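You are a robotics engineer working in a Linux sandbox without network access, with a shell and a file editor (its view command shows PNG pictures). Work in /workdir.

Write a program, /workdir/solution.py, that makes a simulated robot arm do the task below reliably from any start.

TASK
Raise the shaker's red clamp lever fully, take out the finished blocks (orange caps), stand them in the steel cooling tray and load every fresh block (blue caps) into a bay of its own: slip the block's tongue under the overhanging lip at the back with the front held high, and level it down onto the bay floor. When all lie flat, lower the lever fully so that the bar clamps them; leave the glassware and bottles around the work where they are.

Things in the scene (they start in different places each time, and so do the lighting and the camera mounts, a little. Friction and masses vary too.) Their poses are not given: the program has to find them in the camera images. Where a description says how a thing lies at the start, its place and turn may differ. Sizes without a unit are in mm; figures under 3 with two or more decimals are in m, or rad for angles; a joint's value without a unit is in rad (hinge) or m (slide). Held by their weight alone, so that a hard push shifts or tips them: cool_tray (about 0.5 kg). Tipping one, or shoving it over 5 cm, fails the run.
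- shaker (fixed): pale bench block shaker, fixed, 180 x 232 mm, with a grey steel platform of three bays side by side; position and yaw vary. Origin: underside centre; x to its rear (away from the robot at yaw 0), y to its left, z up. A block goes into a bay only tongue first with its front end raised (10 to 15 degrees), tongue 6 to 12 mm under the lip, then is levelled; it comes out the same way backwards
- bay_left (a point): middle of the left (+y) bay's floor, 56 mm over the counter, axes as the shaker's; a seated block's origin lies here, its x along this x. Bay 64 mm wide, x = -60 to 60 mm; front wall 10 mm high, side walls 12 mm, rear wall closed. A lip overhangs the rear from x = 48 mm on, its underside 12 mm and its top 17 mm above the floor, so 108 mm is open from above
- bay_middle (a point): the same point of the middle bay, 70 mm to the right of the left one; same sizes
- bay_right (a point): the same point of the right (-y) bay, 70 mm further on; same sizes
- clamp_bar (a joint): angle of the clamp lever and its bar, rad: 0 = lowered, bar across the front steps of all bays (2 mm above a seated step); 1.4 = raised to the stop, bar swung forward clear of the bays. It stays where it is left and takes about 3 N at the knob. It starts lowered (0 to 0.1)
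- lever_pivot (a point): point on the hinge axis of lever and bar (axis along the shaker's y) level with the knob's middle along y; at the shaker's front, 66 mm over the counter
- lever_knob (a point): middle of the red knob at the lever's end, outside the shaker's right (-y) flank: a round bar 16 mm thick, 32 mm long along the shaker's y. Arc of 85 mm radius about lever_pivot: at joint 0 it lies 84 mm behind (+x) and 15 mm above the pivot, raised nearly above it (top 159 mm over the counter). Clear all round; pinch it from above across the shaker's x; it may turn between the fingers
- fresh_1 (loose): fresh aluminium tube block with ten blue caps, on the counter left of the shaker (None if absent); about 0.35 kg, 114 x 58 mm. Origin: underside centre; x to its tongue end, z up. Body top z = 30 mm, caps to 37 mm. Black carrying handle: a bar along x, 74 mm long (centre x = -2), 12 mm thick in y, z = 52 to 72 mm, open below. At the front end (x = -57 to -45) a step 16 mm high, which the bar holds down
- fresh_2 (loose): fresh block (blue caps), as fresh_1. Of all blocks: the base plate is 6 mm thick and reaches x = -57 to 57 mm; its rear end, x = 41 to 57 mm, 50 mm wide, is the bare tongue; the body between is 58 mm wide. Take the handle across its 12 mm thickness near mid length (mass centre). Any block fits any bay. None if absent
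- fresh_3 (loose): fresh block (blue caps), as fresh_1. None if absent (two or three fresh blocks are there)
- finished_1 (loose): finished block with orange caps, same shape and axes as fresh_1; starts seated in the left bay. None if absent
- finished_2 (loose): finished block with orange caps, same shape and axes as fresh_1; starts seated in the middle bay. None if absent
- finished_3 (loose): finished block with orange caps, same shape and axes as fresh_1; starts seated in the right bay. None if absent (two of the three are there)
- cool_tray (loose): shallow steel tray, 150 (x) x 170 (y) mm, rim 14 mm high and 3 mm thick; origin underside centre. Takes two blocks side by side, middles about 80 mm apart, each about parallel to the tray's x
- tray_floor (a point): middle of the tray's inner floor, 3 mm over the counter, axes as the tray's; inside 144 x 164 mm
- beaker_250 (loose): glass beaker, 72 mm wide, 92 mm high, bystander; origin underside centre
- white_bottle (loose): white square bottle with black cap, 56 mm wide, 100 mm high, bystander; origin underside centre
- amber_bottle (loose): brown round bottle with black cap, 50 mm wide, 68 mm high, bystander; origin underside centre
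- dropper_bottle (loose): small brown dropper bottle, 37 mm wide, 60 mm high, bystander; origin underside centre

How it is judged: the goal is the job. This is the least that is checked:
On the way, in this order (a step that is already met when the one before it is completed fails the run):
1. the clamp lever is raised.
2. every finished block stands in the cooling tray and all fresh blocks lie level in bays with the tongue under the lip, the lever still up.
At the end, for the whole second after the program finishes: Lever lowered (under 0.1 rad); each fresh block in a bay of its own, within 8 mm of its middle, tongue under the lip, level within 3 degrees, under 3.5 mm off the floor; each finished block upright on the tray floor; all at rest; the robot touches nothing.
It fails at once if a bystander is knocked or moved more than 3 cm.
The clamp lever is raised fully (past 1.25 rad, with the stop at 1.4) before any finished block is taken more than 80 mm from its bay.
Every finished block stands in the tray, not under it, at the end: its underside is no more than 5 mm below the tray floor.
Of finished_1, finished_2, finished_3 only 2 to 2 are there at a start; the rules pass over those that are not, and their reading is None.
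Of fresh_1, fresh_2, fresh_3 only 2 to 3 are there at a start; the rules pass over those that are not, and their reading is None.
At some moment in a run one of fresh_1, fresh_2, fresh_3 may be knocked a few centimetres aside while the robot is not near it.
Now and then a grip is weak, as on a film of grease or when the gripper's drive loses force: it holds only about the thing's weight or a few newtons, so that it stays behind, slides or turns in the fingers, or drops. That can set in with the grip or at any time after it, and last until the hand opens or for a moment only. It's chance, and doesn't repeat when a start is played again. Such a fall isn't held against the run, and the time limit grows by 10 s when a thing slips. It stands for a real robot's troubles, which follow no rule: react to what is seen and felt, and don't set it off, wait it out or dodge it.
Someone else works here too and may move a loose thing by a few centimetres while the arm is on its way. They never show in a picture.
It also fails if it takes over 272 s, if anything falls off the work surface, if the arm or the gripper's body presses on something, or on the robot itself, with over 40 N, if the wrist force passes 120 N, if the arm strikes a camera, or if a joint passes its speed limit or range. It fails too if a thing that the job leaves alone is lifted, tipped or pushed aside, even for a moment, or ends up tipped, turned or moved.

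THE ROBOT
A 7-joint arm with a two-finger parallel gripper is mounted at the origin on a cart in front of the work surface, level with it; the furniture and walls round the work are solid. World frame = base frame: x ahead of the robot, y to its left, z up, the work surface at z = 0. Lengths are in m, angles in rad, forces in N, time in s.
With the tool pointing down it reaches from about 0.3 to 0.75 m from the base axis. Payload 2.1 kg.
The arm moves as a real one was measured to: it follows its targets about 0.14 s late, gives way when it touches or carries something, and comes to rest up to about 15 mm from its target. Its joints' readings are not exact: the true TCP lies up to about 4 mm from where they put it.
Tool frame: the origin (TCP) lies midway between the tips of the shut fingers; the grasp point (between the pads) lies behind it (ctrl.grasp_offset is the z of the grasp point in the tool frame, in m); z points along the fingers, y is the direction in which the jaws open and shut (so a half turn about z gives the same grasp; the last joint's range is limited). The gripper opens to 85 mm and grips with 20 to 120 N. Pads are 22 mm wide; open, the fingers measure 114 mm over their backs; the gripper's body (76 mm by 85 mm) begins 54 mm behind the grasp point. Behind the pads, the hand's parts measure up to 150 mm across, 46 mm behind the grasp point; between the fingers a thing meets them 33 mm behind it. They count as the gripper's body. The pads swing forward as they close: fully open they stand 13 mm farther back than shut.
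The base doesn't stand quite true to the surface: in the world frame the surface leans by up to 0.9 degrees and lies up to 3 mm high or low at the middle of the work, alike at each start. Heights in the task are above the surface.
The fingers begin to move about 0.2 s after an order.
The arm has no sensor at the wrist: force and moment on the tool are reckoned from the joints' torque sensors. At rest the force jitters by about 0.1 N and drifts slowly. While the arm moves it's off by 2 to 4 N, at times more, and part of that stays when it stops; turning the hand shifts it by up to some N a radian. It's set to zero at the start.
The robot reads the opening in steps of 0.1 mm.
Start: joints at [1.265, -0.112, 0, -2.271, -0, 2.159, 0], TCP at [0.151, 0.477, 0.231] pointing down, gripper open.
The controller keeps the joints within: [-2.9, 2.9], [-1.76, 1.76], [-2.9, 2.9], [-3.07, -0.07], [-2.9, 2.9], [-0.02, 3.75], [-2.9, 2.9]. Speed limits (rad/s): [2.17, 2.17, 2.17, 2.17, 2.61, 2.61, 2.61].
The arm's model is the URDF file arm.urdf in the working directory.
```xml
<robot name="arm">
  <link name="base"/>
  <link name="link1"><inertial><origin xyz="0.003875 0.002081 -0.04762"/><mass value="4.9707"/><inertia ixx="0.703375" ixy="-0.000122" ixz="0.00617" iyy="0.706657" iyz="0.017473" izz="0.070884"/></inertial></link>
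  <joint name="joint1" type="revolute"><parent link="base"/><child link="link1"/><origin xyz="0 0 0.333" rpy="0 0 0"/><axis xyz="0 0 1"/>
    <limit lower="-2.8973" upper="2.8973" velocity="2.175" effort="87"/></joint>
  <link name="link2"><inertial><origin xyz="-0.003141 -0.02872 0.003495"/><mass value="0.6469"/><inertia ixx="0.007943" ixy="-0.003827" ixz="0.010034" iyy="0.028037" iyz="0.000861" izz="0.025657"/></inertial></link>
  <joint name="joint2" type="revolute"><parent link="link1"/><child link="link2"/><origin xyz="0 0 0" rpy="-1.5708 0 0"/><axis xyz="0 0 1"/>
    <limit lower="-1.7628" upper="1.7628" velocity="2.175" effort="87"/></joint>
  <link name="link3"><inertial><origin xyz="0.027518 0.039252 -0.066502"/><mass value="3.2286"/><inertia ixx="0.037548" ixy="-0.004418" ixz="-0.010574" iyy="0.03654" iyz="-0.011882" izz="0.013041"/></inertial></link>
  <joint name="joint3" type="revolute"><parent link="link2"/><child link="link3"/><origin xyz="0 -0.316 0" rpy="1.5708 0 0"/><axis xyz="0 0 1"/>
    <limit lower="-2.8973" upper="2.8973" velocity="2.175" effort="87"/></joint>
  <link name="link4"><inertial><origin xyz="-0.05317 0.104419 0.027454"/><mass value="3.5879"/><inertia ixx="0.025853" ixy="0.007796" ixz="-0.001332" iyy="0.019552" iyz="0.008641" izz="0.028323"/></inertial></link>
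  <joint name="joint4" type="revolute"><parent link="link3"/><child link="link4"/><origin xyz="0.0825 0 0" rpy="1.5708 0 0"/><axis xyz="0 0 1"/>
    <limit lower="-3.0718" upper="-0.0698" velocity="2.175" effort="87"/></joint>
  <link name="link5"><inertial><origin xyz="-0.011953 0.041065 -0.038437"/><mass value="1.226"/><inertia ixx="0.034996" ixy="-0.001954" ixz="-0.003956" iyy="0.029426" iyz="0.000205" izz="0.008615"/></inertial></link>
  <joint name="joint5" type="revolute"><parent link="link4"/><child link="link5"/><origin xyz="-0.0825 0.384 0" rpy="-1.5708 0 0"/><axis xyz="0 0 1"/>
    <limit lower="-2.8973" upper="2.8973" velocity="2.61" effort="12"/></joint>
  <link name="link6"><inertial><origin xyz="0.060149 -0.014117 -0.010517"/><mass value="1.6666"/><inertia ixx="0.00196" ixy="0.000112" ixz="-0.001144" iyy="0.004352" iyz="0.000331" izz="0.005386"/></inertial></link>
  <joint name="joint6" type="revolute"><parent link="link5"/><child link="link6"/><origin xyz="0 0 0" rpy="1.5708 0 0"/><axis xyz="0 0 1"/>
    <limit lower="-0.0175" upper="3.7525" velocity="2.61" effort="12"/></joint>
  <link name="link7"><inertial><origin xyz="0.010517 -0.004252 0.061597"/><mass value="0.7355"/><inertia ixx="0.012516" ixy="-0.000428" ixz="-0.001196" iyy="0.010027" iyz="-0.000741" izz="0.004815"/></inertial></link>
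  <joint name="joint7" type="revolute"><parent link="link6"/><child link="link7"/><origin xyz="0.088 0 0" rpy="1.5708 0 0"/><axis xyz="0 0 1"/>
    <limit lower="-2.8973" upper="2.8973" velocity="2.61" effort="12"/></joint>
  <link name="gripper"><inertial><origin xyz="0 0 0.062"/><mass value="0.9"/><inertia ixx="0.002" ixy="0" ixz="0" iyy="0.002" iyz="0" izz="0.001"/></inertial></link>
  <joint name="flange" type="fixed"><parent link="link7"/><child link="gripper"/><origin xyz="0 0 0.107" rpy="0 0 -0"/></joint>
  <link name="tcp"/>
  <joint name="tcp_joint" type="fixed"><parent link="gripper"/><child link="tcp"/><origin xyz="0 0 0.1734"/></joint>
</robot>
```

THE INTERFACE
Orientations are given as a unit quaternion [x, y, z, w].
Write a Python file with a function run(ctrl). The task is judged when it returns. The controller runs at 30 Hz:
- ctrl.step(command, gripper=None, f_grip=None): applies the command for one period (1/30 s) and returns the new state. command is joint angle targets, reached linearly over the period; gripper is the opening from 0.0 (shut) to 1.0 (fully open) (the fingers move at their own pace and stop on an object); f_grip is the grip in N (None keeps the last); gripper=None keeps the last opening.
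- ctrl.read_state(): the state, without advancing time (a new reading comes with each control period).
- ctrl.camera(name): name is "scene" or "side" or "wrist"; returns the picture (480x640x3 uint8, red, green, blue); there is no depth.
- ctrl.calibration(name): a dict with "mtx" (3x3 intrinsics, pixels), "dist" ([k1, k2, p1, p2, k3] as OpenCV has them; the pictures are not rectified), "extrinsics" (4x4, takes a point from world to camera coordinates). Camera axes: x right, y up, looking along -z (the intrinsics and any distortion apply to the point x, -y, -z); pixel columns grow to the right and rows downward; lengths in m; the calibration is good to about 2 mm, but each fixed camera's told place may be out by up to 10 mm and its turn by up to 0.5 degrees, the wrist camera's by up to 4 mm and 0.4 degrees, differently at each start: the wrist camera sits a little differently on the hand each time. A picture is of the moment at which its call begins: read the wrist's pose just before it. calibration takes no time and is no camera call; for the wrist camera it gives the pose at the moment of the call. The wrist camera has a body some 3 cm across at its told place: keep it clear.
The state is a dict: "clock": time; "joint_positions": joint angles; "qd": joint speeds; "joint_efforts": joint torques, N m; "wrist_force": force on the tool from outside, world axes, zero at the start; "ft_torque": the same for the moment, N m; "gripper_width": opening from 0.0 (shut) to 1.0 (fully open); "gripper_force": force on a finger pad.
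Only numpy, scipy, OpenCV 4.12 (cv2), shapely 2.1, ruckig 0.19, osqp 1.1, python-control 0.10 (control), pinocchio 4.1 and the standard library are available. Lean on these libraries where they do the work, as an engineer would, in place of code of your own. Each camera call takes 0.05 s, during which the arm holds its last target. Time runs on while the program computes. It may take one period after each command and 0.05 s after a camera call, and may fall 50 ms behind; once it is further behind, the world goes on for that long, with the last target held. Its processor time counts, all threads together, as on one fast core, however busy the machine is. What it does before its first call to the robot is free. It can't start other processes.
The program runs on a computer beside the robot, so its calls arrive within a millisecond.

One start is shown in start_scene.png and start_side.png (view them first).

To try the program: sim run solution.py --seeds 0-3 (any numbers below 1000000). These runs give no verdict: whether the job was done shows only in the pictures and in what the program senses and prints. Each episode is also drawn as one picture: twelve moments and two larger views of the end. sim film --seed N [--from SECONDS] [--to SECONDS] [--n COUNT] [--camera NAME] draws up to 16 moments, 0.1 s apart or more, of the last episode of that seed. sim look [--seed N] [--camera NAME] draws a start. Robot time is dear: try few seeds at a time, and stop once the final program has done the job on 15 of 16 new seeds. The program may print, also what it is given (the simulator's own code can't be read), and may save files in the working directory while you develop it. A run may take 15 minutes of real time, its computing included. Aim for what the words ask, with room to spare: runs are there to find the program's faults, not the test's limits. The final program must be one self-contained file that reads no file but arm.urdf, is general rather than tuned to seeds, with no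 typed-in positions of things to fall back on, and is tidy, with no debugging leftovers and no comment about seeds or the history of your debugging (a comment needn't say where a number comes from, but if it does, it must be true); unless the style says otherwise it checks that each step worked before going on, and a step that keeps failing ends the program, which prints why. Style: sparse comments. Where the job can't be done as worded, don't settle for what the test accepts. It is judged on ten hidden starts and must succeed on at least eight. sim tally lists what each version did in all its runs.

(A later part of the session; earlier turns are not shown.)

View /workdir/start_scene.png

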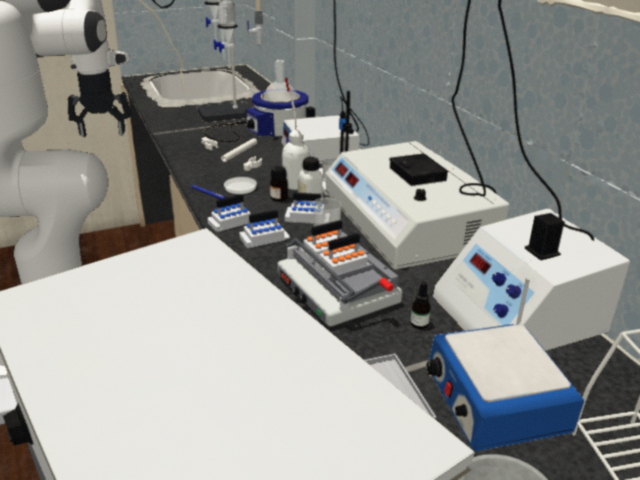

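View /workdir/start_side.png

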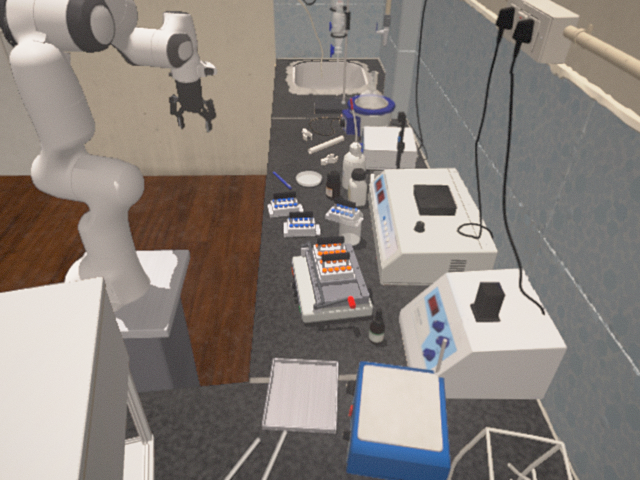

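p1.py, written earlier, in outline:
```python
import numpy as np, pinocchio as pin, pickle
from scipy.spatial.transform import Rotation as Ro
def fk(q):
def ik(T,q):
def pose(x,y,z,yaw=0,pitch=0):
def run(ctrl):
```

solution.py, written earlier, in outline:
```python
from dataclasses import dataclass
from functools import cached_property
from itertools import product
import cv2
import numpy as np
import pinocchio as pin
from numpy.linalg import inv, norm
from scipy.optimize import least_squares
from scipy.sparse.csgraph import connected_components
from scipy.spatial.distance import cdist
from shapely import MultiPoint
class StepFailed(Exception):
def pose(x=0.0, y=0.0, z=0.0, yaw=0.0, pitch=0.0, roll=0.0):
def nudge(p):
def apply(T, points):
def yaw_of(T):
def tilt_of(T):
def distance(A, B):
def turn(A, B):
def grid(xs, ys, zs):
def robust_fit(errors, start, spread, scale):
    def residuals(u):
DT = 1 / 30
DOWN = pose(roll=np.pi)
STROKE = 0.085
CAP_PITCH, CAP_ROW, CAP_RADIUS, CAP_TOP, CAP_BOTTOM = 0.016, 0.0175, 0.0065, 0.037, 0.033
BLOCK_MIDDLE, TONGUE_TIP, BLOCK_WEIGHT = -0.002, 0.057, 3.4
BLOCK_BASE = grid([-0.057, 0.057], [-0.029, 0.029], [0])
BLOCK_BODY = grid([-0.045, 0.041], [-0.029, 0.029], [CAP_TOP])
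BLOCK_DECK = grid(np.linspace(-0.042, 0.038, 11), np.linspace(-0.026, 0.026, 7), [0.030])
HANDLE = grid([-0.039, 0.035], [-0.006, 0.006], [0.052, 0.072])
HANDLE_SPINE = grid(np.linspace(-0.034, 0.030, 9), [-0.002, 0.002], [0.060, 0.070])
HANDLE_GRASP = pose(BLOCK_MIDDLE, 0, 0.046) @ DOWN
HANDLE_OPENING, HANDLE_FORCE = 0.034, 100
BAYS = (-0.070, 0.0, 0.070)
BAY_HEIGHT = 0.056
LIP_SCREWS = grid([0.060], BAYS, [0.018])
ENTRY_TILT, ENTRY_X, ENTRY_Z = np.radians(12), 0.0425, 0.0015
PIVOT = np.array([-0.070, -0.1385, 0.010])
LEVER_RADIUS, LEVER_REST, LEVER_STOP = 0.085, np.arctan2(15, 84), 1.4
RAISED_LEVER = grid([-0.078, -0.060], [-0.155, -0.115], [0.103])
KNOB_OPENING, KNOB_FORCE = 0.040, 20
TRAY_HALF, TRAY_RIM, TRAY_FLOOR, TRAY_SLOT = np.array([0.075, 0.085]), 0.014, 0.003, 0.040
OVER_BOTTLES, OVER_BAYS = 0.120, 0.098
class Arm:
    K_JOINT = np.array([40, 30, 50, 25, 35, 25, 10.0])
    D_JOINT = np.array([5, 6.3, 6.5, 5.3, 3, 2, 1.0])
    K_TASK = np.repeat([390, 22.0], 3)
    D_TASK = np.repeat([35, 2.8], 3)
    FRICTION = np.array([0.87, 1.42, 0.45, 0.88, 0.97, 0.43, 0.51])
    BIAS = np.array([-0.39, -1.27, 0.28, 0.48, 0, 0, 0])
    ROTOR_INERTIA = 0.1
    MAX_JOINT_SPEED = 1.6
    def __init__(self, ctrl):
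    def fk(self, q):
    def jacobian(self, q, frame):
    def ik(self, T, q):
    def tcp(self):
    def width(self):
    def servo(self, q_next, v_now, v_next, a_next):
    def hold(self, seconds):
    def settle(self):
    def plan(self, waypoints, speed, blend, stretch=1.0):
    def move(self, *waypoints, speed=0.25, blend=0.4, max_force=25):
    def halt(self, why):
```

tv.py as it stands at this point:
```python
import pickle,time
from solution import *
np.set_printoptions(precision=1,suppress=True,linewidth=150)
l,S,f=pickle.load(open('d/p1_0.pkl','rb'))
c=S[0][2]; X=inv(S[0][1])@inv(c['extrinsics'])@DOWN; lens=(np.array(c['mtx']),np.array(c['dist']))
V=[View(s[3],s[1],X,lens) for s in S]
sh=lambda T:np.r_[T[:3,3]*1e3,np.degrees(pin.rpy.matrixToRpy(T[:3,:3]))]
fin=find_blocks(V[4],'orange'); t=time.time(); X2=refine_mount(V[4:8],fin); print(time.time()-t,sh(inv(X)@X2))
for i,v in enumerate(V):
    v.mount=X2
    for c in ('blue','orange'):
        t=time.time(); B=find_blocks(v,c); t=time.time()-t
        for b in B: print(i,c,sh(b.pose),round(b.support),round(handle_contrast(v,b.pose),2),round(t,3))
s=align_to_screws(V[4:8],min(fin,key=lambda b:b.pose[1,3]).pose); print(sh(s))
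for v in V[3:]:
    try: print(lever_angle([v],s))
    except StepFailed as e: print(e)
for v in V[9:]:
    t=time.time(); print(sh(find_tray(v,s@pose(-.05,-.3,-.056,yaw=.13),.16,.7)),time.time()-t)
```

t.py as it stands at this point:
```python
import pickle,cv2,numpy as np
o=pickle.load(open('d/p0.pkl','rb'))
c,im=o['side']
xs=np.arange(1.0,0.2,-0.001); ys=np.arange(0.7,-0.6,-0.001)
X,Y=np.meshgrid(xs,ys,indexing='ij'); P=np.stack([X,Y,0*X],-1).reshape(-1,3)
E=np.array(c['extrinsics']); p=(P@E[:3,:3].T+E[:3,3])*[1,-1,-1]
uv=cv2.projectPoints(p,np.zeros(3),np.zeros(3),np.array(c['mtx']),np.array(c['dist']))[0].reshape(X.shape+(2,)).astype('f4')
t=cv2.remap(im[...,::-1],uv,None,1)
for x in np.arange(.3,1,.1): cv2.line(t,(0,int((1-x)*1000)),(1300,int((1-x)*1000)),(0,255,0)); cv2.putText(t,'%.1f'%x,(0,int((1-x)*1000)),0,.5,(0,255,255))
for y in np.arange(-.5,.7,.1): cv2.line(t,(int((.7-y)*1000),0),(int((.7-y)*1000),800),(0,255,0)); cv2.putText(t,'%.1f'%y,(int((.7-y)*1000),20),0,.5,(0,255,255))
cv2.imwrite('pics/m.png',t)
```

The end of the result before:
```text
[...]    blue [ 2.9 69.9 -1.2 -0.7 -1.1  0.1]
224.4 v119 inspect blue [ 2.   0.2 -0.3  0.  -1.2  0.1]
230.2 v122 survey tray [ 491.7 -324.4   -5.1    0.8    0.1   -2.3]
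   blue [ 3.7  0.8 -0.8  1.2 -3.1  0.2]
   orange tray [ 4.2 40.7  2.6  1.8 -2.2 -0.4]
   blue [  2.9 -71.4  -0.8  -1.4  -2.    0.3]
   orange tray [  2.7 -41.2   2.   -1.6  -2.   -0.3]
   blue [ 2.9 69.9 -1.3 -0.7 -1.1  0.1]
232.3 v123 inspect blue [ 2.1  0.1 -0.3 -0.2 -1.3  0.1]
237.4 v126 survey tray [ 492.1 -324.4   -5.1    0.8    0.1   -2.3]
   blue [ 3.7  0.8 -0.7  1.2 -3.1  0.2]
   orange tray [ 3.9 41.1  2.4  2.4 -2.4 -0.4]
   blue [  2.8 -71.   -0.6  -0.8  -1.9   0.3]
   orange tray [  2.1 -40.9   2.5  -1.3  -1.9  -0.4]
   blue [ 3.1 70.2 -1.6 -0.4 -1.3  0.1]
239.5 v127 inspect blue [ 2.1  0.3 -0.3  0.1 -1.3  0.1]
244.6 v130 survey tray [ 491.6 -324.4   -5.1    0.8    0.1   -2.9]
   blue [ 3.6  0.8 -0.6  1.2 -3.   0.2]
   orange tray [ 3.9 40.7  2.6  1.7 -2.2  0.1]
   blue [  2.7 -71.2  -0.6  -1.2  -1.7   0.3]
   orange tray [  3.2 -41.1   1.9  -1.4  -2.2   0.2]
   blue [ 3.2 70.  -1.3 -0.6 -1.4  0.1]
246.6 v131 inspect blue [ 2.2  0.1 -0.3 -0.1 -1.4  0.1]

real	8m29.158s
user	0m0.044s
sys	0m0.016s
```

View /workdir/pics/film_3_0.png

```bash
cd /workdir; ls -la d; sim film --seed 0 --from 11 --to 18 --n 12 --camera wrist
```

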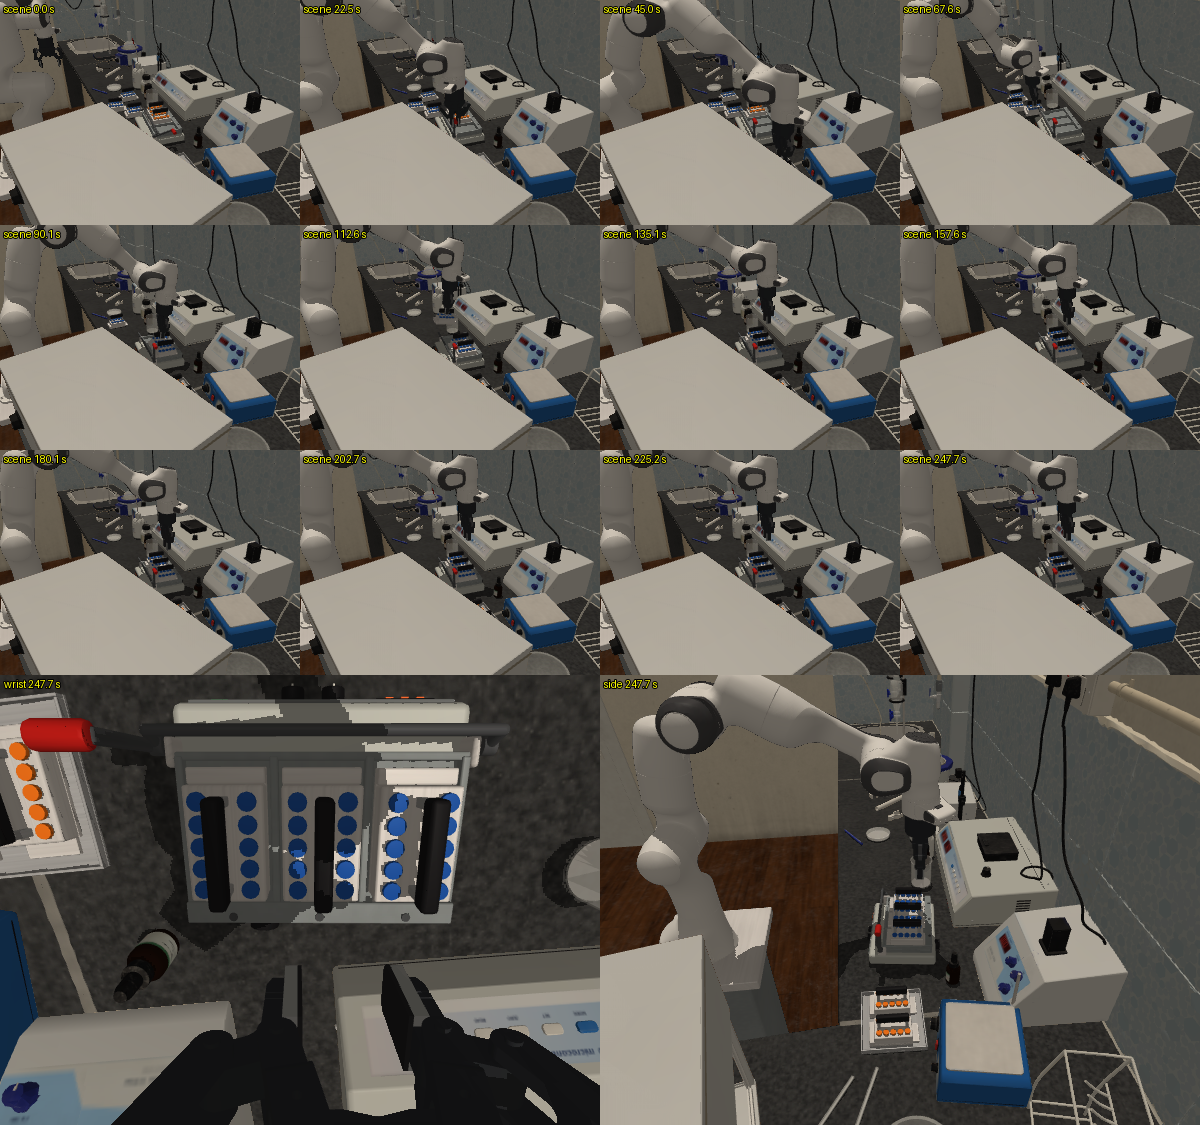

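```text
total 80540
drwxr-xr-x 2 agent agent     4096 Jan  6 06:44 .
drwxr-xr-x 6 agent agent     4096 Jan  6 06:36 ..
-rw-r--r-- 1 agent agent 67108864 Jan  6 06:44 58723.pkl
-rw-r--r-- 1 agent agent    10934 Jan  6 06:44 58723.txt
-rw-r--r-- 1 agent agent  2766183 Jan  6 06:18 p0.pkl
-rw-r--r-- 1 agent agent 12573405 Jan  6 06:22 p1_0.pkl
picture: /workdir/pics/part_0_0.png
```

View /workdir/pics/part_0_0.png

```bash
cd /workdir; cat > rec.py <<'E'
import pickle,cv2
u=pickle._Unpickler(open('d/58723.pkl','rb'))
try: u.load()
except Exception as e: print(e)
print([len(x) for x in u.metastack])
log=u.metastack[1][0]; V=[v for v in u.metastack[2] if isinstance(v,tuple) and len(v)==4]
from solution import *
l,S,f=pickle.load(open('d/p1_0.pkl','rb')); c=S[0][2]
pickle.dump((log,[(v[0],cv2.imencode('.png',v[1])[1],v[2],v[3]) for v in V],(np.array(c['mtx']),np.array(c['dist'])),pose(.5621,-.0381,.0548,*np.radians([-8.3,.2,.8])),None),open('d/a.pkl','wb'))
E
python3 rec.py
cat > u.py <<'E'
import pickle,sys
from solution import *
import matplotlib.pyplot as P
np.set_printoptions(precision=1,suppress=True,linewidth=150)
sh=lambda T:np.r_[T[:3,3]*1e3,np.degrees(pin.rpy.matrixToRpy(T[:3,:3]))]
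from p1 import fk
def load(k):
    log,V,lens,shaker,tray=pickle.load(open(f'd/{k}.pkl','rb'))
    return log,[View(cv2.imdecode(v[1],1),v[2],v[3],lens) for v in V],shaker,tray
def mont(V,idx,f='pics/m.png'):
    a=[cv2.putText(V[i].image[...,::-1].copy(),str(i),(5,25),0,.8,(0,255,0),2) for i in idx]; a+=[a[0]*0]*(-len(a)%3)
    cv2.imwrite(f,np.vstack([np.hstack(a[i:i+3]) for i in range(0,len(a),3)]))
def plot(log,t0,t1,f='pics/m2.png'):
    l=[x for x in log if t0<x[3]['clock']<t1]; t=[x[3]['clock'] for x in l]
    p=np.array([fk(x[3]['joint_positions'])[:3,3] for x in l]); r=np.array([fk(x[2])[:3,3] for x in l])
    _,ax=P.subplots(5,figsize=(16,11),sharex=True)
    ax[0].plot(t,p); ax[1].plot(t[:-1],(p[:-1]-r[1:])*1e3); ax[2].plot(t,[x[3]['wrist_force'] for x in l]); ax[3].plot(t,[x[3]['gripper_width']*85 for x in l]); ax[4].plot(t,[x[3]['gripper_force'] for x in l])
    for a in ax:a.grid()
    P.tight_layout();P.savefig(f)
E
python3 -c "
from u import *
log,V,s,_=load('a'); mont(V,[1,2,3,4,5,6,14,17,34]); plot(log,8,50)"
```

View /workdir/pics/m.png

View /workdir/pics/m2.png

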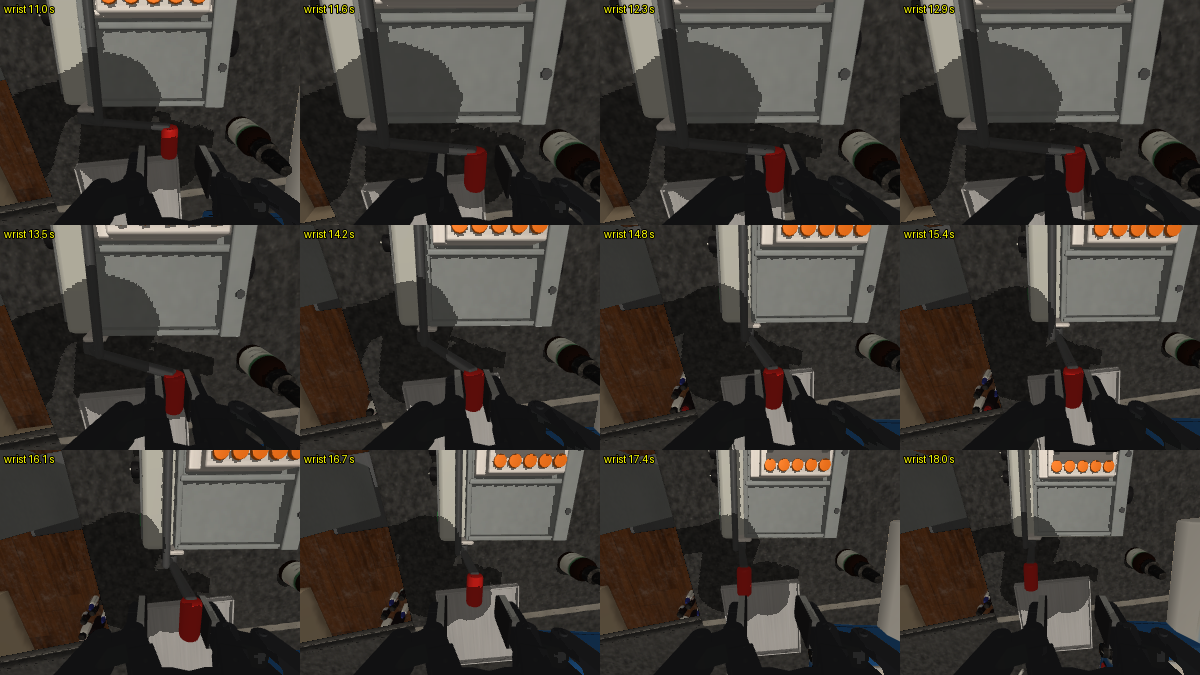

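```text

[0, 2, 68, 2]
```

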